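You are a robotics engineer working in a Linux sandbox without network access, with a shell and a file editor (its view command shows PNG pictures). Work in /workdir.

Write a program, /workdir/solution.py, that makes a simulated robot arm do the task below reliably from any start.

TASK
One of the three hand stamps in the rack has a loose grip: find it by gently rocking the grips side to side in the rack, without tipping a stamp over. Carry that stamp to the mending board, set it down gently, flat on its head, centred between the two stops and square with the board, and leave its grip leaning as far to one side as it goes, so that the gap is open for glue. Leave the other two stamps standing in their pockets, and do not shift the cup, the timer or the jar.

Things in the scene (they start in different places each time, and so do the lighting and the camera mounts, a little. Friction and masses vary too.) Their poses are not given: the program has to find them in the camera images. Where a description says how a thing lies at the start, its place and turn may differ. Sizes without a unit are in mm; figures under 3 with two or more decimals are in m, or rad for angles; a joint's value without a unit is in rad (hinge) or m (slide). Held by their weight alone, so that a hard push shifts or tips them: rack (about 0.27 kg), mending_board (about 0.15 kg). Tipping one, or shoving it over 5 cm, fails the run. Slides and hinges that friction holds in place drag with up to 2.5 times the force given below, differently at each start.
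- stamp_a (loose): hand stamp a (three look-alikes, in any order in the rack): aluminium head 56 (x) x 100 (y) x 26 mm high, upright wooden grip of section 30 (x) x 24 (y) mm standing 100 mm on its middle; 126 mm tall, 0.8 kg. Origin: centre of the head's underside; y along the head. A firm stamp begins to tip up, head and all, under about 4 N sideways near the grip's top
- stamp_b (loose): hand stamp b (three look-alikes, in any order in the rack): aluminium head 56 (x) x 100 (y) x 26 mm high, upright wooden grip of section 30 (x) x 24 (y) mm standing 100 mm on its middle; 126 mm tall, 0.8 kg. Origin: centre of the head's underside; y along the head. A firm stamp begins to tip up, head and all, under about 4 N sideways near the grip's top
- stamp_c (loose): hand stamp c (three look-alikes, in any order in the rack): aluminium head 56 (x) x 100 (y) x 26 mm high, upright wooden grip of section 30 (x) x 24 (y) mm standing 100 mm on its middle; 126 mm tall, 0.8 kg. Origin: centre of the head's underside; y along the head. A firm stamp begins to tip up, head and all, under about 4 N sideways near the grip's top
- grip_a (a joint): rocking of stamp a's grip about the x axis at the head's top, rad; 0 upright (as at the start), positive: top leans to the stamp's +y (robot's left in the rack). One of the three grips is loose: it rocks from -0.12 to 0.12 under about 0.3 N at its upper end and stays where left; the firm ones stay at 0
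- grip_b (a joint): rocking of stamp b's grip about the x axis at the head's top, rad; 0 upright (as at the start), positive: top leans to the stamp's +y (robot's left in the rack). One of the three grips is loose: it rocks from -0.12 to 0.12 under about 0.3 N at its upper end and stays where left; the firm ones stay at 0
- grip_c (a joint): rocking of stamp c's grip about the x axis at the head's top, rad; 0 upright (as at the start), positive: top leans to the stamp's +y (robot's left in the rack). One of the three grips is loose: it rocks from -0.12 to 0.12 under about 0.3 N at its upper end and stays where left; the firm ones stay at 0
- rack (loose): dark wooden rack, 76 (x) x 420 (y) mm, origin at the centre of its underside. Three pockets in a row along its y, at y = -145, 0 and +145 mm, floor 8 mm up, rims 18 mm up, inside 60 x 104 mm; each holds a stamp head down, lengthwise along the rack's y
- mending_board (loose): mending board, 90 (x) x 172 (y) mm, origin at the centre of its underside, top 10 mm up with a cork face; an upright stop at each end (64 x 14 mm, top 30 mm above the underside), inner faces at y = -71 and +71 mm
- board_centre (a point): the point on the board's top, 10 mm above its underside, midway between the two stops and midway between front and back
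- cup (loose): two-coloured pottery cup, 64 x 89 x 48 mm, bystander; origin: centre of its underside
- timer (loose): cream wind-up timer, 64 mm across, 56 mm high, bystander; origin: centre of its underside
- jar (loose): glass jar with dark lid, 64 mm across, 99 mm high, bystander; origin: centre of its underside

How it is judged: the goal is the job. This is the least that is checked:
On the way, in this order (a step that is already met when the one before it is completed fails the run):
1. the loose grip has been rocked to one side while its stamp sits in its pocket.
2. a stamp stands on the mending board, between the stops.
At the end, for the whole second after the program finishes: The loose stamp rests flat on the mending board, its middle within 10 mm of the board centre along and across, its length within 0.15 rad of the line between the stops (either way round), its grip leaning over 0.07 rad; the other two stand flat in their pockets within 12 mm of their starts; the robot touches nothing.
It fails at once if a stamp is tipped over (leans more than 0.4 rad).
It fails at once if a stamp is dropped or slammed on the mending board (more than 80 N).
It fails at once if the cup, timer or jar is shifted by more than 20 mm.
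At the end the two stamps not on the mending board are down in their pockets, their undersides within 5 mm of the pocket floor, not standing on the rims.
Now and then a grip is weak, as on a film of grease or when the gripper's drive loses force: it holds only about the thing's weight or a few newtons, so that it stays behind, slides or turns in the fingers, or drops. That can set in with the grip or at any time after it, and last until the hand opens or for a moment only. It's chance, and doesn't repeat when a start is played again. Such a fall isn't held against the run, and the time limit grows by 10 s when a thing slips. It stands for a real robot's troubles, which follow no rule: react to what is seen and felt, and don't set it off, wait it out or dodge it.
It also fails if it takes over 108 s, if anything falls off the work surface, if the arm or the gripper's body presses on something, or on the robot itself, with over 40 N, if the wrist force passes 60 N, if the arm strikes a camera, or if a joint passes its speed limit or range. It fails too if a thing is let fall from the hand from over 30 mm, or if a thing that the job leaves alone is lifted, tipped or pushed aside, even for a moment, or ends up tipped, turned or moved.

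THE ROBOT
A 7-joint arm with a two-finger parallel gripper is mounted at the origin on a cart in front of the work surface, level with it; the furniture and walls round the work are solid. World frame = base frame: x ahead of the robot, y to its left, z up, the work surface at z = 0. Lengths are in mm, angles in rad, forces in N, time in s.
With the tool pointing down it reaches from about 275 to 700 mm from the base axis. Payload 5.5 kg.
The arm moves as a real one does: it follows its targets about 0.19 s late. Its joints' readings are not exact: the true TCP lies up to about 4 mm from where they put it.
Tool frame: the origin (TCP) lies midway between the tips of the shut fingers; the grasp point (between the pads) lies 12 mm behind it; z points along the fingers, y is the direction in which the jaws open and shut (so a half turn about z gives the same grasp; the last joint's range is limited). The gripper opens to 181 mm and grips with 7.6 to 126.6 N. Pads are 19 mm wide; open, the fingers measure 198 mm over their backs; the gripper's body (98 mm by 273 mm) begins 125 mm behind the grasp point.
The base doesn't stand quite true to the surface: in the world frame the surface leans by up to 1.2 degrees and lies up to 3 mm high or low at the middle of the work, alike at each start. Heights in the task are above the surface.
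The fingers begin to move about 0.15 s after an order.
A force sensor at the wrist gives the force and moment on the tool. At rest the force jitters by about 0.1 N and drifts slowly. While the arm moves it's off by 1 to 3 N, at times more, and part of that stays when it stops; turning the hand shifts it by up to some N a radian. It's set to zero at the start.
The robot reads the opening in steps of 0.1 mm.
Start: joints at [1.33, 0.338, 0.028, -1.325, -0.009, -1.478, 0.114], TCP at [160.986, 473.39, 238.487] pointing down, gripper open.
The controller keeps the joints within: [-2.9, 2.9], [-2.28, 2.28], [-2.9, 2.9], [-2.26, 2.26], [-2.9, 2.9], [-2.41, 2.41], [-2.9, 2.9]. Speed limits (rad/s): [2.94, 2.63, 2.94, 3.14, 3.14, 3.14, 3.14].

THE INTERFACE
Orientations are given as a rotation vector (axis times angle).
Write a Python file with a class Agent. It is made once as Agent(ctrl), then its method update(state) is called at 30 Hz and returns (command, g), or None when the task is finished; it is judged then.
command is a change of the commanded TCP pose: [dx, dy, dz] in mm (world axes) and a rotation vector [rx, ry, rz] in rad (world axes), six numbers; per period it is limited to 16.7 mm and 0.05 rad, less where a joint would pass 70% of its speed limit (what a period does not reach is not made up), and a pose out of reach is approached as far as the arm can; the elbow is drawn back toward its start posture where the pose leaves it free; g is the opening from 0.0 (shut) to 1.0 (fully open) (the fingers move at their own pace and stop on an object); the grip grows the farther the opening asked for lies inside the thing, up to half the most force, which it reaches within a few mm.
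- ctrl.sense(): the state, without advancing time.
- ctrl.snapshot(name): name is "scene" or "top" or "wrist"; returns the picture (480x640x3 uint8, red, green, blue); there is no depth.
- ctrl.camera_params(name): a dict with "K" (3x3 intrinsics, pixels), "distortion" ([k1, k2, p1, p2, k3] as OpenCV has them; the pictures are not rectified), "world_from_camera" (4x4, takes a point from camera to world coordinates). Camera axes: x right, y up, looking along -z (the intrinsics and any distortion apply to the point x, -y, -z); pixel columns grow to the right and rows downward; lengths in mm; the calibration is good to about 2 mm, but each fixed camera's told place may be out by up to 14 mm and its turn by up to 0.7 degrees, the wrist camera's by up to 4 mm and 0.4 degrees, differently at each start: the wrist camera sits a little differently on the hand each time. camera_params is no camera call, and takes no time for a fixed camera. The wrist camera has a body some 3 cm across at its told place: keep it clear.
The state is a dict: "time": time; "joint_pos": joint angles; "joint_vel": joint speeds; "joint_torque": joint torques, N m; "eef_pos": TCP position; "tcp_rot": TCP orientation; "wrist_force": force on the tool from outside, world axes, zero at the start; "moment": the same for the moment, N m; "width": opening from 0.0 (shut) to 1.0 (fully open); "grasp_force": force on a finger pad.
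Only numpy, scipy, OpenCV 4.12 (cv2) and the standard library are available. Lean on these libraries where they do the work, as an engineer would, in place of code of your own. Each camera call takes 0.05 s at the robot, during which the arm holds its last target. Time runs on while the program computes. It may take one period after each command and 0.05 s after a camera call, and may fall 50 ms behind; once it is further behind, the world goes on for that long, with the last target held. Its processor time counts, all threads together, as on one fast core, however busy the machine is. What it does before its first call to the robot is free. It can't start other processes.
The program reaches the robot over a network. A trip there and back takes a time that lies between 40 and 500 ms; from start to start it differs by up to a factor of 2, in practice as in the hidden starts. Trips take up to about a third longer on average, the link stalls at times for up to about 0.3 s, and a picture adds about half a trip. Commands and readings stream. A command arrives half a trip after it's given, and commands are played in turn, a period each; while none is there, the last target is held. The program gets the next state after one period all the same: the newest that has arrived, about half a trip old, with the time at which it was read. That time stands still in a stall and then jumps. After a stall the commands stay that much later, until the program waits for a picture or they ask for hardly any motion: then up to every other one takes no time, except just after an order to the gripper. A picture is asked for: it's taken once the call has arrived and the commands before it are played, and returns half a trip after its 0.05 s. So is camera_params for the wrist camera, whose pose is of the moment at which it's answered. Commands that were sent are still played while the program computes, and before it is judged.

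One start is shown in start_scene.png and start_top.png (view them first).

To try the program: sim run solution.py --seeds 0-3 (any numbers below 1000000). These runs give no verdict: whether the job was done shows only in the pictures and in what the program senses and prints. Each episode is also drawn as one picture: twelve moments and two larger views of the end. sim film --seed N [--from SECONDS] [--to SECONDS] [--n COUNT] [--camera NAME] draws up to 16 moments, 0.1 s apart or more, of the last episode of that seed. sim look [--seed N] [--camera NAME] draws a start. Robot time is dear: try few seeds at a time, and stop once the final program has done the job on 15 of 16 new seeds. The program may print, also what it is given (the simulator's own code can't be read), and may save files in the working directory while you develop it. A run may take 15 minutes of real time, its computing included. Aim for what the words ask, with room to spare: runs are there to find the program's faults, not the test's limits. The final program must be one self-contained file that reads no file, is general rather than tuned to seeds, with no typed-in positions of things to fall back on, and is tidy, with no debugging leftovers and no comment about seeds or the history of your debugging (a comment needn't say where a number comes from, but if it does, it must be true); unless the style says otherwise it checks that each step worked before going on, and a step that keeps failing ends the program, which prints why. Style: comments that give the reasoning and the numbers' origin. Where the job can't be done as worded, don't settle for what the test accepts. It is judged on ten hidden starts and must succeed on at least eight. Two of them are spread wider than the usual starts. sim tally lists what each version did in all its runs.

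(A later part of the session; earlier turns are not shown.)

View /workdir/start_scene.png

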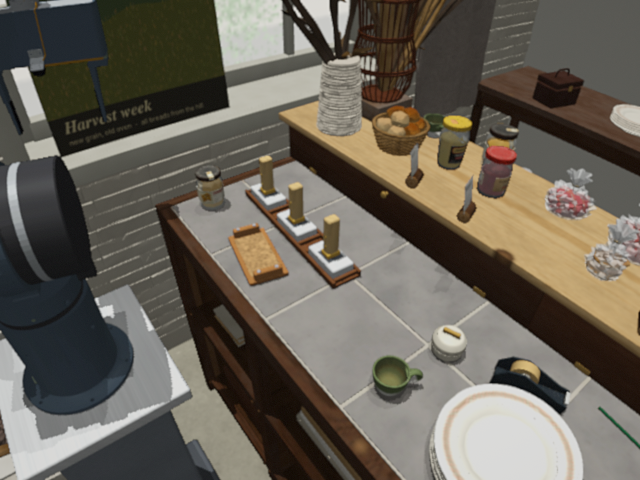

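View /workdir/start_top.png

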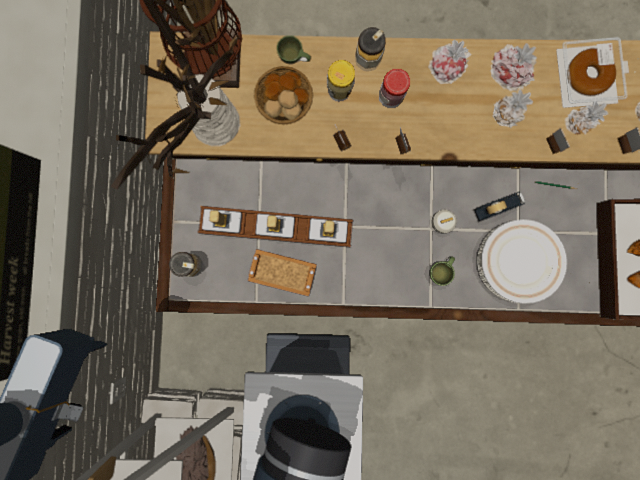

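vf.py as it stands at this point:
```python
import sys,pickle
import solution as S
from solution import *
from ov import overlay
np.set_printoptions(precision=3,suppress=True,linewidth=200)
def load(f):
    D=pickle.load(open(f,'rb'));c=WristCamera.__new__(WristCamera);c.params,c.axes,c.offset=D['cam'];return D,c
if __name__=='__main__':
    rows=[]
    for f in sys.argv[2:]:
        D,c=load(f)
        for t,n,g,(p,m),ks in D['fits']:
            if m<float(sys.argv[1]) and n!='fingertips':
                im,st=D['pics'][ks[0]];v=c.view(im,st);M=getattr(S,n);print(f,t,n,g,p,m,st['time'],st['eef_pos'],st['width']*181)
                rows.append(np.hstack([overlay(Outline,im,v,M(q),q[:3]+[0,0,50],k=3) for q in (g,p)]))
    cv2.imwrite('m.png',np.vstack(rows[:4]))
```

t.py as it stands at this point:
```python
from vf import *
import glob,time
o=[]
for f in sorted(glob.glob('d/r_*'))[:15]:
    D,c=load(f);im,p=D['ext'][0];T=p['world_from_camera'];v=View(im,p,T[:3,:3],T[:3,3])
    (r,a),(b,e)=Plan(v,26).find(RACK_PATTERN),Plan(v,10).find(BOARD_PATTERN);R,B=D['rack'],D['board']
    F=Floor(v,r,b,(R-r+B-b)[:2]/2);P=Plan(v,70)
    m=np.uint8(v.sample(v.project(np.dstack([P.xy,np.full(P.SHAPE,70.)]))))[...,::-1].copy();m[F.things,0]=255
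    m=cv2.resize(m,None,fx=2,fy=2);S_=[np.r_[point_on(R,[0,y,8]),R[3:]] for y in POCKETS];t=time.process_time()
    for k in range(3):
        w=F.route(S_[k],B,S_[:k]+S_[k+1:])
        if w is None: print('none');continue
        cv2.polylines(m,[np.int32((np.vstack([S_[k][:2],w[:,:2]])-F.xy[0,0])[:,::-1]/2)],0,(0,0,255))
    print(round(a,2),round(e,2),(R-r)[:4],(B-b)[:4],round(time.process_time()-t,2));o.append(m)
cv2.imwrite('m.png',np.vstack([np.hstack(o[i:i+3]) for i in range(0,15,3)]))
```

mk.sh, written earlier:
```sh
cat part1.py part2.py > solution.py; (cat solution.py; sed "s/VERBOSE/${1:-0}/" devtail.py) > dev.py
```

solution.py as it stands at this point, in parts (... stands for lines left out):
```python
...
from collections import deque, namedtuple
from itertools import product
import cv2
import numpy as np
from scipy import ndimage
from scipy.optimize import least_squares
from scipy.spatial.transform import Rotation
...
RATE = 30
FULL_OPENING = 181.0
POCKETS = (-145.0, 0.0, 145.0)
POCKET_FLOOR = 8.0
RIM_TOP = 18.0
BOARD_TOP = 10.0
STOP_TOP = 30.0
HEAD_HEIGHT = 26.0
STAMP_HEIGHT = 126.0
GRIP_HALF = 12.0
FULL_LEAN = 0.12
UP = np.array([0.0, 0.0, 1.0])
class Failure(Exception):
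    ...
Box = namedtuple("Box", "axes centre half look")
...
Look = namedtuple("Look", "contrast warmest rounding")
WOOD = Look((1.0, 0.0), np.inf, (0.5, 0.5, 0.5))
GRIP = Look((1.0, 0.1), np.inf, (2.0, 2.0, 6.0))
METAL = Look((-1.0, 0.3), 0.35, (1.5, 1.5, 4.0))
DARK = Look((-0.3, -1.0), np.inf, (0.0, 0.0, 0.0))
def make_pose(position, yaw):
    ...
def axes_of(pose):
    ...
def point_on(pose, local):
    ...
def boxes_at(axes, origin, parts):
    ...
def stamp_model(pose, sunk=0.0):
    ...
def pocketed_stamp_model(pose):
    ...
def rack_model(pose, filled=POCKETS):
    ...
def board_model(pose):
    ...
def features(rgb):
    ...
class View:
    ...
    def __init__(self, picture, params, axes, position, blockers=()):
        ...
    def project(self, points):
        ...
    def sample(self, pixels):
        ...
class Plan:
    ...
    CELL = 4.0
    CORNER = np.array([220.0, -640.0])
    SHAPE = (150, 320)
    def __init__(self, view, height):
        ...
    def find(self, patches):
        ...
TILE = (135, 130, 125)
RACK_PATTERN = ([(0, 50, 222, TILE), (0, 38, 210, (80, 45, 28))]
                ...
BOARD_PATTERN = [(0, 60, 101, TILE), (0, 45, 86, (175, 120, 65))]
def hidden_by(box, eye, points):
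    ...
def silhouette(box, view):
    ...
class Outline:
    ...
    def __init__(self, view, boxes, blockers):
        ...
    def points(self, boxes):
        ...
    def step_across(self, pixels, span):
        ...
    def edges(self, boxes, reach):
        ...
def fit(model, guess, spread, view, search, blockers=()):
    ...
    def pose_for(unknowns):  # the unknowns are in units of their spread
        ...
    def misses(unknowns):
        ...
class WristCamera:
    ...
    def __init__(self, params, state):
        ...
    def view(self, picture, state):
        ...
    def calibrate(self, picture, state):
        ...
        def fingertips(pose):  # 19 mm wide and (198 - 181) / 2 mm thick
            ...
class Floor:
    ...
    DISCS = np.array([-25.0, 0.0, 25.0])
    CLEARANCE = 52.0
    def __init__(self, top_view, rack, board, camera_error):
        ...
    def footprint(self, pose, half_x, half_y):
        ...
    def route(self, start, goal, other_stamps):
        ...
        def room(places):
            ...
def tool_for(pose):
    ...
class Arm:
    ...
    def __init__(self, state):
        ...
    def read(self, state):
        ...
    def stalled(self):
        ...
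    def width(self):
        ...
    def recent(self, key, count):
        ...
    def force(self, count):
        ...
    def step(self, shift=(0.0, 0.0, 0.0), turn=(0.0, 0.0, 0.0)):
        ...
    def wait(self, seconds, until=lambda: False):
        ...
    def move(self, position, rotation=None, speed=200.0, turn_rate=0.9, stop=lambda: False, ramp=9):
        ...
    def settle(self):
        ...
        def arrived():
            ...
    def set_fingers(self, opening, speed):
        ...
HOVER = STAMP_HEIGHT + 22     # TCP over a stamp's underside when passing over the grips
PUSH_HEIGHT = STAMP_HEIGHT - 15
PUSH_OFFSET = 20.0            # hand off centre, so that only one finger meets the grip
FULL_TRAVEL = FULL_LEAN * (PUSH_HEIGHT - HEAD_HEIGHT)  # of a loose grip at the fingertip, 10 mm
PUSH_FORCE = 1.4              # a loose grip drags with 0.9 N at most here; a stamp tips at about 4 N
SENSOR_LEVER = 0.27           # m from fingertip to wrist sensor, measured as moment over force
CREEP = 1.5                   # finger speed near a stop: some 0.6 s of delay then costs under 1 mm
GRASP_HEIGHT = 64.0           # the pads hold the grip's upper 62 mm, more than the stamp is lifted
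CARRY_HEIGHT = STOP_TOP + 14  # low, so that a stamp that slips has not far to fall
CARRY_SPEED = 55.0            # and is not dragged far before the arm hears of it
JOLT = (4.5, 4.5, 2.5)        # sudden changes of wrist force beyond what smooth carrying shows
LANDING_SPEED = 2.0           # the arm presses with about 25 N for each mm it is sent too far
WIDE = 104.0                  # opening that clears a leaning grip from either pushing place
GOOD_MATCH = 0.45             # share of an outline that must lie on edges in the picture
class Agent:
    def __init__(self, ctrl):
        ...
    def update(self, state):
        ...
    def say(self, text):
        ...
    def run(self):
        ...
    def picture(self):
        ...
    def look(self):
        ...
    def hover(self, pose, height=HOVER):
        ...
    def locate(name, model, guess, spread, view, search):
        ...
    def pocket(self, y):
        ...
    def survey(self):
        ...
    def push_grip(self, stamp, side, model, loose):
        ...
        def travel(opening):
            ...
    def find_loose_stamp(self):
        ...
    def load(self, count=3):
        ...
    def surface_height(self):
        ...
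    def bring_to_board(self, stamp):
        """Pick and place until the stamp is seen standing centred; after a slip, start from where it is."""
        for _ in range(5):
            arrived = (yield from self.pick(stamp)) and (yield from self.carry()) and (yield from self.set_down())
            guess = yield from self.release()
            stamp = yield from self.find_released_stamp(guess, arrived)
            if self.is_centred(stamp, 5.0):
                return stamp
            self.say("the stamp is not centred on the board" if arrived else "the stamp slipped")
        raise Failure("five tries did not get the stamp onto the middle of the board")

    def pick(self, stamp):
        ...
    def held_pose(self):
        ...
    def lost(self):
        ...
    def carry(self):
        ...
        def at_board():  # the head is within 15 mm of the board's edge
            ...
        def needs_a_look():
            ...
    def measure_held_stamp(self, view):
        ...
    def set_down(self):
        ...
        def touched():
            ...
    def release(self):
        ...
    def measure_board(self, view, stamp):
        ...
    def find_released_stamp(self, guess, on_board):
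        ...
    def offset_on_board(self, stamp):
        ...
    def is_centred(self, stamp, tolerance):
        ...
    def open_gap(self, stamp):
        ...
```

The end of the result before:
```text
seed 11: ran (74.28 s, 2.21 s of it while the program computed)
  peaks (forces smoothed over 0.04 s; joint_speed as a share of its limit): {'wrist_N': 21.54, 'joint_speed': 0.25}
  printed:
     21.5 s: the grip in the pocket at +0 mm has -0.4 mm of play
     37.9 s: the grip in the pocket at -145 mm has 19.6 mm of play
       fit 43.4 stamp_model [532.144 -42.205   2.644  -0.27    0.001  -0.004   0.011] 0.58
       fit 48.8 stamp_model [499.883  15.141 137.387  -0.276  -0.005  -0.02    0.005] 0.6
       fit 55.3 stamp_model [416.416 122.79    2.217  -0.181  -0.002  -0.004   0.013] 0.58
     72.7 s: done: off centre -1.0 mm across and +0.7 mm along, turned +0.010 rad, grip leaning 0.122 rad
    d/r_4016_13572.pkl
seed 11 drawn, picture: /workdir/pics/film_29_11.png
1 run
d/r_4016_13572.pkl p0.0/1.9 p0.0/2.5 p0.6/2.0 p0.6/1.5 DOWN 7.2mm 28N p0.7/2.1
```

```bash
cd /workdir; sim run solution.py --seeds 100-115 > final.txt; grep -v 'printed\|drawn' final.txt; python3 - <<'E'
import re,cv2,numpy as np
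F=re.findall(r'picture: (\S+)',open('final.txt').read())
I=[cv2.imread(f) for f in F]
I=[np.hstack([i[700:990,100:520],i[790:1080,720:1080]])[:,:] for i in I]
for k in (0,1): cv2.imwrite('e%d.png'%k,np.vstack([np.hstack(I[i:i+2]) for i in range(8*k,8*k+8,2)]))
E
```

View /workdir/e0.png

View /workdir/e1.png

```text
seed 100: ran (73.95 s, 2.12 s of it while the program computed)
  peaks (forces smoothed over 0.04 s; joint_speed as a share of its limit): {'wrist_N': 16.17, 'joint_speed': 0.26}
     20.7 s: the grip in the pocket at +0 mm has 0.7 mm of play
     37.4 s: the grip in the pocket at -145 mm has 20.2 mm of play
     72.4 s: done: off centre +1.4 mm across and +0.5 mm along, turned +0.010 rad, grip leaning 0.132 rad
seed 101: stopped at 108.01 s: out of time (108.01 s, 3.29 s of it while the program computed)
  peaks (forces smoothed over 0.04 s; joint_speed as a share of its limit): {'wrist_N': 18.46, 'joint_speed': 0.27}
     25.5 s: the grip in the pocket at +0 mm has 19.7 mm of play
     47.7 s: the stamp is not centred on the board
     65.4 s: the stamp is not centred on the board
     81.6 s: the stamp is not centred on the board
     99.9 s: the stamp is not centred on the board
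seed 102: ran (76.19 s, 1.85 s of it while the program computed)
  peaks (forces smoothed over 0.04 s; joint_speed as a share of its limit): {'wrist_N': 14.7, 'joint_speed': 0.29}
     18.8 s: the grip in the pocket at +0 mm has -0.7 mm of play
     28.0 s: the grip in the pocket at -145 mm has -0.5 mm of play
     44.1 s: the grip in the pocket at +145 mm has 19.2 mm of play
     74.7 s: done: off centre -0.7 mm across and +0.4 mm along, turned -0.002 rad, grip leaning 0.124 rad
seed 103: ran (66.09 s, 3.38 s of it while the program computed)
  peaks (forces smoothed over 0.04 s; joint_speed as a share of its limit): {'wrist_N': 9.41, 'joint_speed': 0.23}
     23.9 s: the grip in the pocket at +0 mm has 20.2 mm of play
     35.3 s: the stamp slipped
     64.6 s: done: off centre -0.1 mm across and +1.5 mm along, turned +0.003 rad, grip leaning 0.128 rad
seed 104: ran (82.44 s, 1.81 s of it while the program computed)
  peaks (forces smoothed over 0.04 s; joint_speed as a share of its limit): {'wrist_N': 22.07, 'joint_speed': 0.2}
     20.8 s: the grip in the pocket at +0 mm has -0.5 mm of play
     32.0 s: the grip in the pocket at -145 mm has -2.1 mm of play
     49.2 s: the grip in the pocket at +145 mm has 19.1 mm of play
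     80.9 s: done: off centre -2.1 mm across and +0.7 mm along, turned +0.002 rad, grip leaning 0.130 rad
seed 105: stopped at 108.01 s: out of time (108.01 s, 3.07 s of it while the program computed)
  peaks (forces smoothed over 0.04 s; joint_speed as a share of its limit): {'wrist_N': 15.88, 'joint_speed': 0.29}
     18.2 s: the grip in the pocket at +0 mm has -0.5 mm of play
     33.9 s: the grip in the pocket at -145 mm has 19.1 mm of play
     55.7 s: the stamp is not centred on the board
     73.6 s: the stamp is not centred on the board
     92.4 s: the stamp is not centred on the board
seed 106: ran (83.81 s, 2.65 s of it while the program computed)
  peaks (forces smoothed over 0.04 s; joint_speed as a share of its limit): {'wrist_N': 18.66, 'joint_speed': 0.22}
     22.2 s: the grip in the pocket at +0 mm has 0.3 mm of play
     33.5 s: the grip in the pocket at -145 mm has -0.8 mm of play
     51.3 s: the grip in the pocket at +145 mm has 19.7 mm of play
     82.3 s: done: off centre +0.4 mm across and +1.2 mm along, turned -0.003 rad, grip leaning 0.120 rad
seed 107: ran (58.8 s, 1.98 s of it while the program computed)
  peaks (forces smoothed over 0.04 s; joint_speed as a share of its limit): {'wrist_N': 22.19, 'joint_speed': 0.27}
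     26.1 s: the grip in the pocket at +0 mm has 19.3 mm of play
     57.2 s: done: off centre -1.0 mm across and +1.3 mm along, turned +0.003 rad, grip leaning 0.121 rad
seed 108: ran (56.75 s, 2.16 s of it while the program computed)
  peaks (forces smoothed over 0.04 s; joint_speed as a share of its limit): {'wrist_N': 19.68, 'joint_speed': 0.2}
     25.6 s: the grip in the pocket at +0 mm has 19.7 mm of play
     55.2 s: done: off centre -1.8 mm across and +1.0 mm along, turned +0.003 rad, grip leaning 0.129 rad
seed 109: ran (67.41 s, 1.97 s of it while the program computed)
  peaks (forces smoothed over 0.04 s; joint_speed as a share of its limit): {'wrist_N': 15.87, 'joint_speed': 0.26}
     25.5 s: the grip in the pocket at +0 mm has 19.4 mm of play
     65.9 s: done: off centre +0.9 mm across and +1.5 mm along, turned -0.007 rad, grip leaning 0.132 rad
seed 110: ran (76.01 s, 2.73 s of it while the program computed)
  peaks (forces smoothed over 0.04 s; joint_speed as a share of its limit): {'wrist_N': 11.92, 'joint_speed': 0.2}
     19.4 s: the grip in the pocket at +0 mm has -0.8 mm of play
     30.0 s: the grip in the pocket at -145 mm has 0.3 mm of play
     46.7 s: the grip in the pocket at +145 mm has 19.9 mm of play
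     74.5 s: done: off centre -0.7 mm across and +0.7 mm along, turned +0.010 rad, grip leaning 0.115 rad
seed 111: ran (60.02 s, 2.25 s of it while the program computed)
  peaks (forces smoothed over 0.04 s; joint_speed as a share of its limit): {'wrist_N': 18.07, 'joint_speed': 0.23}
     25.5 s: the grip in the pocket at +0 mm has 20.2 mm of play
     58.5 s: done: off centre +0.3 mm across and +1.4 mm along, turned -0.002 rad, grip leaning 0.122 rad
seed 112: ran (80.42 s, 2.14 s of it while the program computed)
  peaks (forces smoothed over 0.04 s; joint_speed as a share of its limit): {'wrist_N': 17.34, 'joint_speed': 0.2}
     20.6 s: the grip in the pocket at +0 mm has -0.5 mm of play
     31.8 s: the grip in the pocket at -145 mm has -0.4 mm of play
     49.2 s: the grip in the pocket at +145 mm has 19.4 mm of play
     78.9 s: done: off centre +0.1 mm across and +1.1 mm along, turned -0.003 rad, grip leaning 0.118 rad
seed 113: ran (66.68 s, 2.17 s of it while the program computed)
  peaks (forces smoothed over 0.04 s; joint_speed as a share of its limit): {'wrist_N': 15.69, 'joint_speed': 0.27}
     20.1 s: the grip in the pocket at +0 mm has -0.8 mm of play
     35.9 s: the grip in the pocket at -145 mm has 19.1 mm of play
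     65.2 s: done: off centre -0.0 mm across and +0.6 mm along, turned +0.002 rad, grip leaning 0.132 rad
seed 114: ran (67.22 s, 2.04 s of it while the program computed)
  peaks (forces smoothed over 0.04 s; joint_speed as a share of its limit): {'wrist_N': 15.09, 'joint_speed': 0.28}
     19.6 s: the grip in the pocket at +0 mm has -0.7 mm of play
     36.5 s: the grip in the pocket at -145 mm has 19.9 mm of play
     65.7 s: done: off centre -1.1 mm across and +1.0 mm along, turned -0.019 rad, grip leaning 0.126 rad
seed 115: ran (58.98 s, 2.12 s of it while the program computed)
  peaks (forces smoothed over 0.04 s; joint_speed as a share of its limit): {'wrist_N': 17.24, 'joint_speed': 0.32}
     25.9 s: the grip in the pocket at +0 mm has 19.2 mm of play
     57.4 s: done: off centre -1.4 mm across and +1.2 mm along, turned -0.001 rad, grip leaning 0.124 rad
16 run
```

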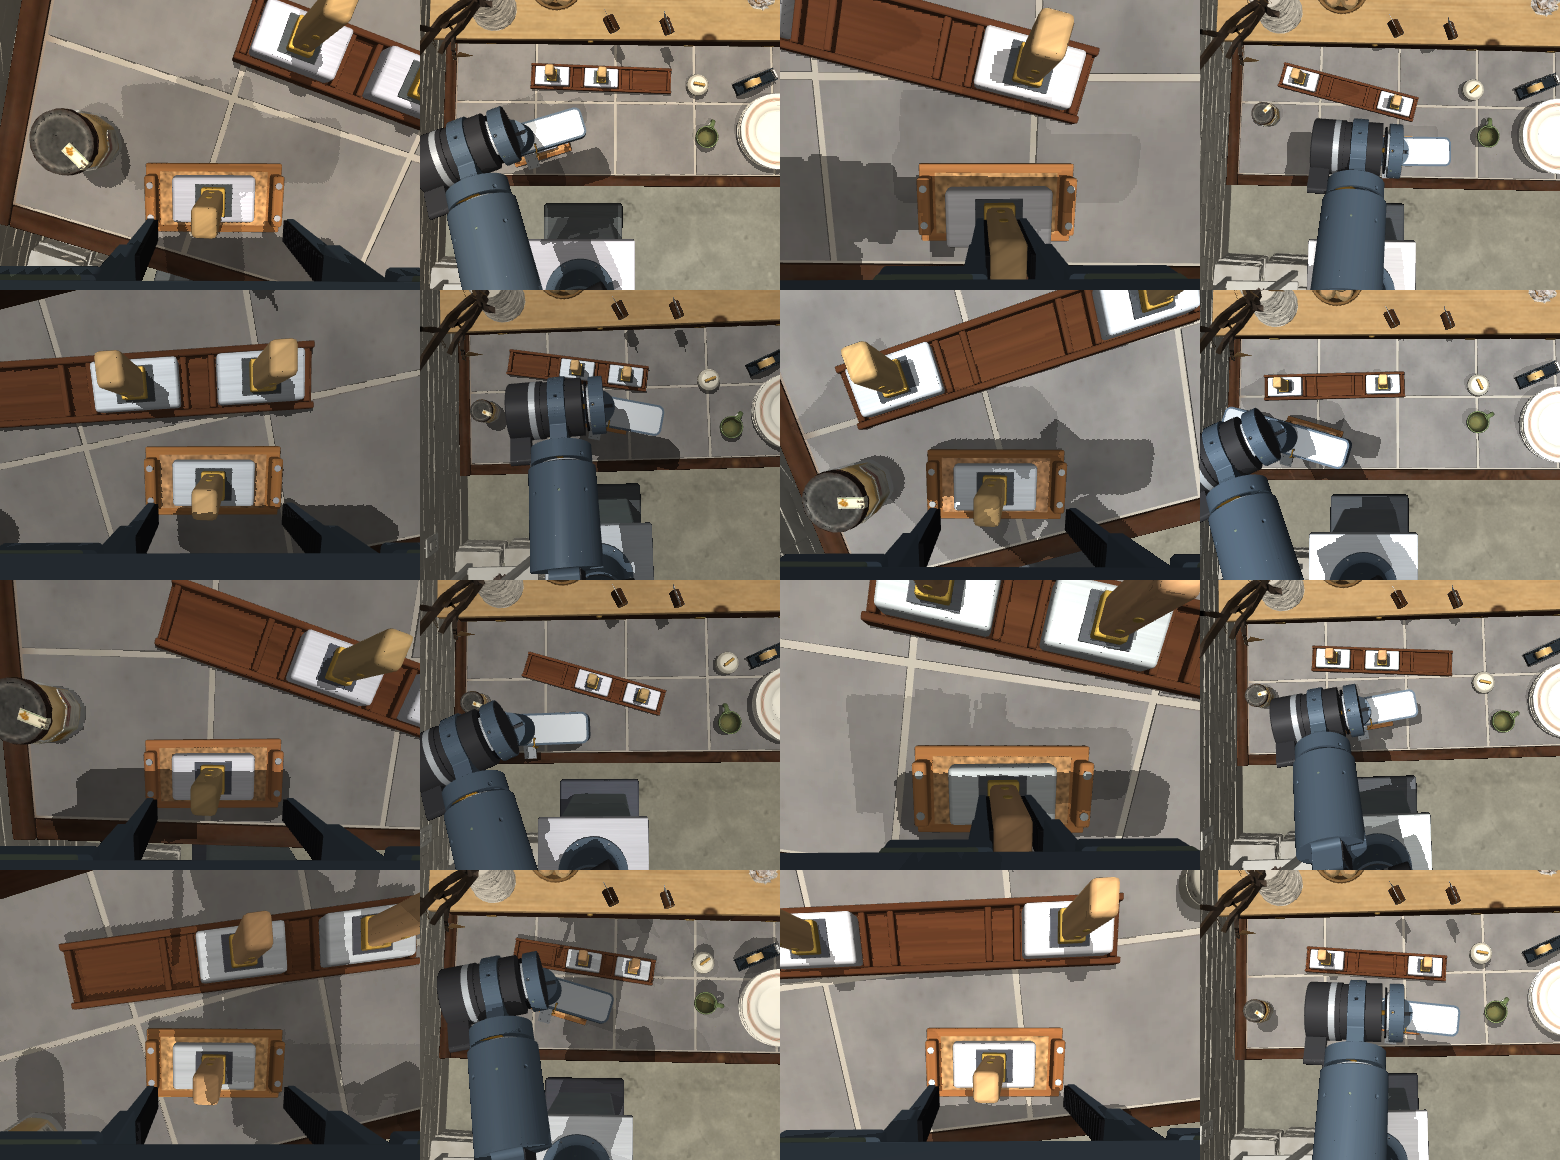

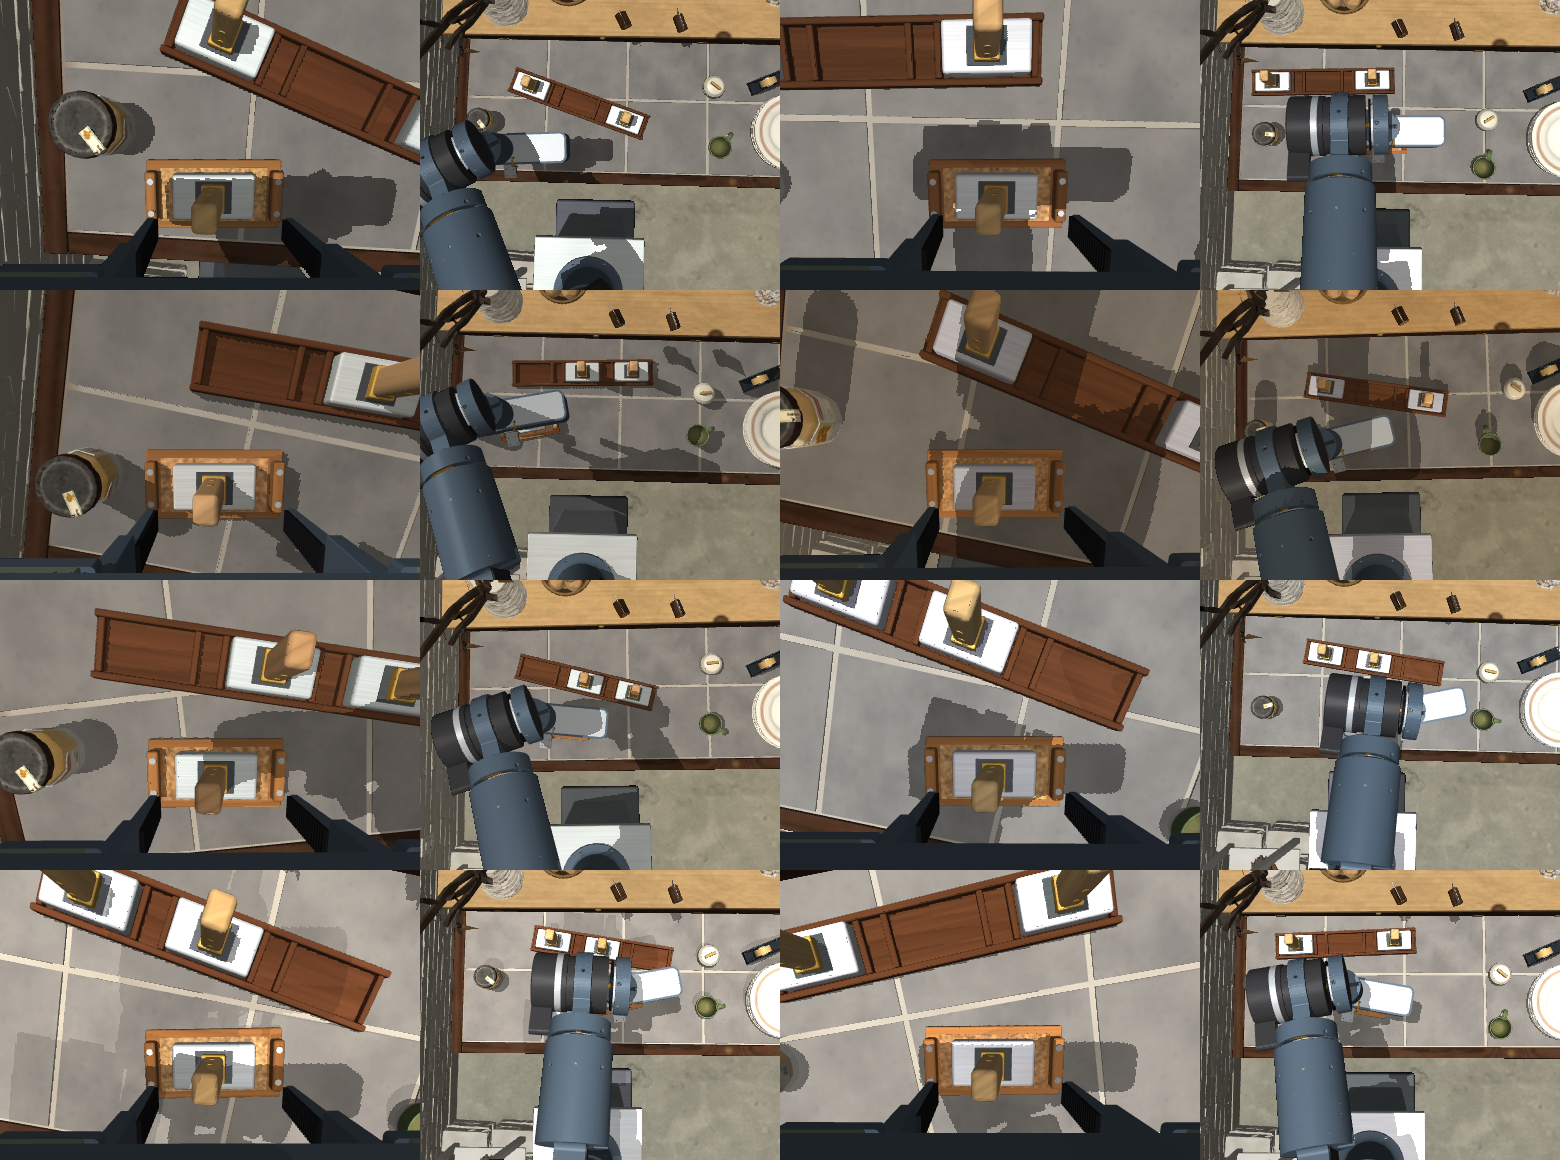

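```bash
cd /workdir; sh mk.sh 1; sed 's/for _ in range(5):/for _ in range(1):/' dev.py > slip.py; for s in 101 105 109; do sim run slip.py --seeds $s | grep -v 'pocketed'; done
```

```text
seed 101: ran (48.34 s, 1.65 s of it while the program computed)
  peaks (forces smoothed over 0.04 s; joint_speed as a share of its limit): {'wrist_N': 16.64, 'joint_speed': 0.27}
  printed:
       fit 5.2 fingertips [418.6   -63.511 169.974   0.      0.      0.      0.   ] 0.74
       fit 5.2 board_model [413.532 -58.64   -9.467   0.008  -0.084  -0.004   0.   ] 0.95
       fit 8.4 rack_model [590.154  52.74   -8.47   -0.235  -0.001  -0.009   0.   ] 0.87
     25.2 s: the grip in the pocket at +0 mm has 19.4 mm of play
       fit 30.5 stamp_model [589.775  54.236  35.752  -0.232   0.006   0.008  -0.02 ] 0.94
       fit 30.5 stamp_model [589.73   54.131  35.624  -0.232   0.004   0.001  -0.004] 0.93
       fit 30.5 stamp_model [586.624  57.894  11.13   -0.23    0.002   0.002  -0.   ] 0.7
       fit 30.5 stamp_model [585.917  58.483   5.602  -0.229  -0.007  -0.009   0.007] 0.59
       fit 34.3 stamp_model [486.138  15.412  33.883  -0.111   0.001  -0.004   0.   ] 0.85
       fit 34.3 stamp_model [486.128  15.422  33.72   -0.11    0.001  -0.004   0.   ] 0.85
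       fit 34.3 stamp_model [482.517  18.751  10.245  -0.112  -0.003   0.003   0.003] 0.63
       fit 34.3 stamp_model [481.62   19.598   4.698  -0.111   0.      0.007  -0.001] 0.63
       fit 37.7 stamp_model [412.509 -59.175  35.308   0.01    0.025  -0.002   0.003] 0.94
       fit 37.7 stamp_model [412.39  -59.298  35.348   0.011   0.05   -0.008   0.008] 0.95
       fit 37.7 stamp_model [406.81  -54.871  -1.366   0.01   -0.007   0.001   0.005] 0.6
       fit 37.7 stamp_model [407.658 -55.494   3.698   0.01   -0.012  -0.      0.01 ] 0.59
       fit 37.7 board_model [414.116 -58.741  -9.138   0.019  -0.084  -0.004   0.   ] 0.88
       fit 46.3 stamp_model [413.577 -58.527  -2.393   0.014  -0.002   0.001  -0.009] 0.9
       fit 46.3 board_model [414.247 -58.796  -8.299   0.012  -0.084  -0.004   0.   ] 0.95
     46.8 s: the stamp is not centred on the board
     46.8 s: giving up: five tries did not get the stamp onto the middle of the board
    d/r_4046_13880.pkl
seed 101 drawn, picture: /workdir/pics/film_46_101.png
1 run
seed 105: ran (57.89 s, 1.72 s of it while the program computed)
  peaks (forces smoothed over 0.04 s; joint_speed as a share of its limit): {'wrist_N': 13.65, 'joint_speed': 0.29}
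  printed:
       fit 4.8 fingertips [461.81   49.545 169.593   0.      0.      0.      0.   ] 0.77
       fit 4.8 board_model [440.966  33.228  -9.936   0.149  -0.072  -0.005   0.   ] 0.9
       fit 7.8 rack_model [605.579 -29.398  -8.258  -0.05   -0.001  -0.005   0.   ] 0.89
     18.4 s: the grip in the pocket at +0 mm has -0.2 mm of play
     34.3 s: the grip in the pocket at -145 mm has 19.6 mm of play
       fit 39.0 stamp_model [ 595.832 -172.929   35.628   -0.049    0.039    0.004   -0.01 ] 0.96
       fit 39.0 stamp_model [ 595.858 -173.038   35.361   -0.047    0.018   -0.001   -0.002] 0.91
       fit 39.0 stamp_model [ 590.334 -168.644   -2.345   -0.048   -0.004   -0.       0.002] 0.64
       fit 39.0 stamp_model [ 590.295 -168.747   -2.625   -0.047   -0.006   -0.005    0.009] 0.64
       fit 42.7 stamp_model [ 503.71  -108.593   34.575    0.027    0.01     0.013   -0.014] 0.68
       fit 42.7 stamp_model [ 503.646 -108.759   34.35     0.028    0.011    0.005   -0.017] 0.65
       fit 42.7 stamp_model [ 500.96  -113.589   16.087    0.029   -0.004   -0.003    0.007] 0.44
       fit 42.7 stamp_model [ 501.376 -107.32    20.703    0.036    0.001    0.006    0.   ] 0.5
       fit 47.0 stamp_model [437.676  32.644  36.329   0.148   0.012   0.006  -0.014] 0.95
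       fit 47.0 stamp_model [437.658  32.637  36.226   0.148   0.012   0.005  -0.013] 0.95
       fit 47.0 stamp_model [435.665  27.612  17.917   0.147  -0.004  -0.005   0.008] 0.68
       fit 47.0 stamp_model [436.016  28.364  20.764   0.147  -0.001  -0.004   0.005] 0.7
       fit 47.0 board_model [440.442  33.233  -9.443   0.146  -0.072  -0.005   0.   ] 0.89
       fit 56.0 stamp_model [440.277  33.579  -3.108   0.145  -0.      0.      0.003] 0.75
       fit 56.0 board_model [441.398  33.414  -9.542   0.152  -0.072  -0.005   0.   ] 0.9
     56.3 s: the stamp is not centred on the board
     56.3 s: giving up: five tries did not get the stamp onto the middle of the board
    d/r_4189_13764.pkl
seed 105 drawn, picture: /workdir/pics/film_47_105.png
1 run
seed 109: ran (76.09 s, 2.95 s of it while the program computed)
  peaks (forces smoothed over 0.04 s; joint_speed as a share of its limit): {'wrist_N': 16.67, 'joint_speed': 0.25}
  printed:
       fit 6.4 fingertips [461.433 -50.711 168.669   0.      0.      0.      0.   ] 0.75
       fit 6.4 board_model [461.843 -25.454  -8.33    0.022  -0.003  -0.004   0.   ] 0.96
       fit 9.9 rack_model [628.576 136.817  -8.312   0.031  -0.004  -0.012   0.   ] 0.92
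     27.0 s: the grip in the pocket at +0 mm has 20.0 mm of play
       fit 32.3 stamp_model [627.726 137.815  36.179   0.027   0.021  -0.003   0.003] 0.96
       fit 32.3 stamp_model [627.747 137.799  36.234   0.027   0.019  -0.005   0.001] 0.96
       fit 32.3 stamp_model [621.649 141.986  -4.475   0.028  -0.002   0.002  -0.002] 0.63
       fit 32.3 stamp_model [622.18  141.49   -0.696   0.027  -0.004  -0.005   0.003] 0.62
       fit 35.6 stamp_model [540.492  87.933  34.767   0.026   0.037   0.003  -0.001] 0.73
       fit 35.6 stamp_model [540.616  88.065  34.099   0.025   0.002   0.006   0.   ] 0.71
       fit 35.6 stamp_model [537.456  82.72   13.526   0.025   0.002   0.006   0.001] 0.51
       fit 35.6 stamp_model [535.849  90.953   5.372   0.024  -0.001   0.007   0.   ] 0.5
       fit 40.1 stamp_model [461.069 -25.046  35.062   0.02    0.014   0.001   0.002] 0.95
       fit 40.1 stamp_model [460.985 -25.111  34.938   0.02    0.023  -0.002   0.004] 0.96
       fit 40.1 stamp_model [461.073 -24.982  35.075   0.019   0.012   0.003   0.001] 0.94
       fit 40.1 stamp_model [455.567 -21.396  -1.84    0.021  -0.002  -0.001   0.003] 0.62
       fit 40.1 board_model [461.25  -25.344  -7.227   0.021  -0.003  -0.004   0.   ] 0.93
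       fit 49.7 stamp_model [462.236 -25.574  -1.62    0.017  -0.005   0.001  -0.002] 0.89
       fit 49.7 board_model [461.595 -25.597  -7.917   0.023  -0.003  -0.004   0.   ] 0.96
       fit 51.8 stamp_model [461.595 -25.87   -0.884   0.017  -0.005   0.001  -0.001] 0.88
       fit 58.5 stamp_model [462.39  -24.467  -0.864   0.012  -0.005   0.001   0.074] 0.75
       fit 58.5 stamp_model [462.417 -24.448  -0.818   0.012  -0.005   0.001   0.074] 0.74
       fit 58.5 board_model [461.596 -25.435  -7.507   0.02   -0.003  -0.004   0.   ] 0.95
       fit 60.6 stamp_model [462.043 -24.56    0.219   0.012  -0.005   0.001   0.132] 0.91
       fit 66.4 stamp_model [462.15  -23.284  -1.265   0.009  -0.005   0.001   0.074] 0.76
       fit 66.4 stamp_model [462.13  -23.334  -1.324   0.009  -0.005   0.001   0.074] 0.78
       fit 66.4 board_model [461.477 -25.468  -7.708   0.022  -0.003  -0.004   0.   ] 0.94
       fit 68.6 stamp_model [461.803 -23.258  -0.058   0.009  -0.005   0.001   0.132] 0.91
       fit 74.0 stamp_model [462.405 -22.254  -0.89    0.006  -0.005   0.001   0.073] 0.78
       fit 74.0 stamp_model [462.391 -22.217  -0.94    0.006  -0.005   0.001   0.073] 0.76
       fit 74.0 board_model [461.594 -25.449  -7.509   0.023  -0.003  -0.004   0.   ] 0.95
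     74.5 s: giving up: the grip is not seen leaning at its stop
    d/r_4077_13559.pkl
seed 109 drawn, picture: /workdir/pics/film_48_109.png
1 run
```

```bash
cd /workdir; cat > t.py <<'E'
from vf import *
import glob
o=[]
for f in sorted(glob.glob('d/r_*')):
  D,c=load(f);Q=[q for q in D['fits'] if q[1]=='stamp_model']
  if not Q or abs(Q[-1][2][6]-.09)>1e-6: continue
  t,n,g,_,ks=Q[-1];k0=[q for q in Q if abs(q[2][6]-.09)<1e-6][0][4][0]-2
  s=f
  for k in (k0,ks[0]):
    im,st=D['pics'][k];v=c.view(im,st);s+=' |'
    for l in (0,.06,.12):
      p,m=fit(stamp_model,np.r_[g[:6],l],[4,4,2,.03,0,0,.04],v,7.5);s+=' %.3f(%d)'%(p[6],m*100)
      if '4077' in f and k==ks[0] and l>0:o.append(overlay(Outline,im,v,stamp_model(p),p[:3]+[0,0,40],k=3))
  print(s)
cv2.imwrite('m.png',np.hstack(o))
E
python3 t.py
```

View /workdir/m.png

```text
d/r_4016_13572.pkl | -0.003(90) -0.002(90) 0.030(81) | 0.058(70) 0.059(72) 0.121(85)
d/r_4036_13581.pkl | -0.001(89) -0.002(89) 0.132(70) | 0.066(77) 0.122(89) 0.122(89)
d/r_4036_13812.pkl | 0.000(90) 0.000(89) 0.000(89) | 0.057(77) 0.057(77) 0.130(90)
d/r_4049_13815.pkl | 0.001(88) 0.002(87) 0.034(71) | 0.064(76) 0.064(76) 0.126(87)
d/r_4052_13863.pkl | -0.002(87) -0.001(88) 0.030(78) | 0.058(74) 0.058(75) 0.123(87)
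d/r_4075_13838.pkl | -0.003(73) -0.002(75) 0.036(65) | 0.061(70) 0.061(70) 0.126(85)
d/r_4077_13559.pkl | -0.002(90) 0.046(77) 0.045(76) | 0.073(75) 0.073(76) 0.132(89)
d/r_4091_13882.pkl | -0.001(73) -0.001(76) 0.028(64) | 0.064(65) 0.126(76) 0.125(75)
d/r_4130_13594.pkl | -0.001(89) 0.002(83) 0.005(80) | 0.047(70) 0.048(71) 0.123(89)
d/r_4181_13882.pkl | 0.001(91) 0.002(91) 0.002(86) | 0.052(77) 0.052(76) 0.124(91)
d/r_4236_13549.pkl | 0.003(89) 0.003(88) 0.006(82) | 0.057(75) 0.057(75) 0.126(90)
d/r_4243_13561.pkl | 0.000(76) 0.002(80) 0.015(74) | 0.053(65) 0.054(64) 0.121(78)
d/r_4282_13493.pkl | -0.003(82) -0.002(83) 0.035(72) | 0.062(75) 0.062(71) 0.123(90)
d/r_4286_13694.pkl | 0.004(89) 0.004(89) 0.036(77) | 0.067(76) 0.068(78) 0.125(89)
d/r_4317_13873.pkl | -0.006(88) -0.006(89) 0.132(70) | 0.057(75) 0.118(91) 0.118(90)
```

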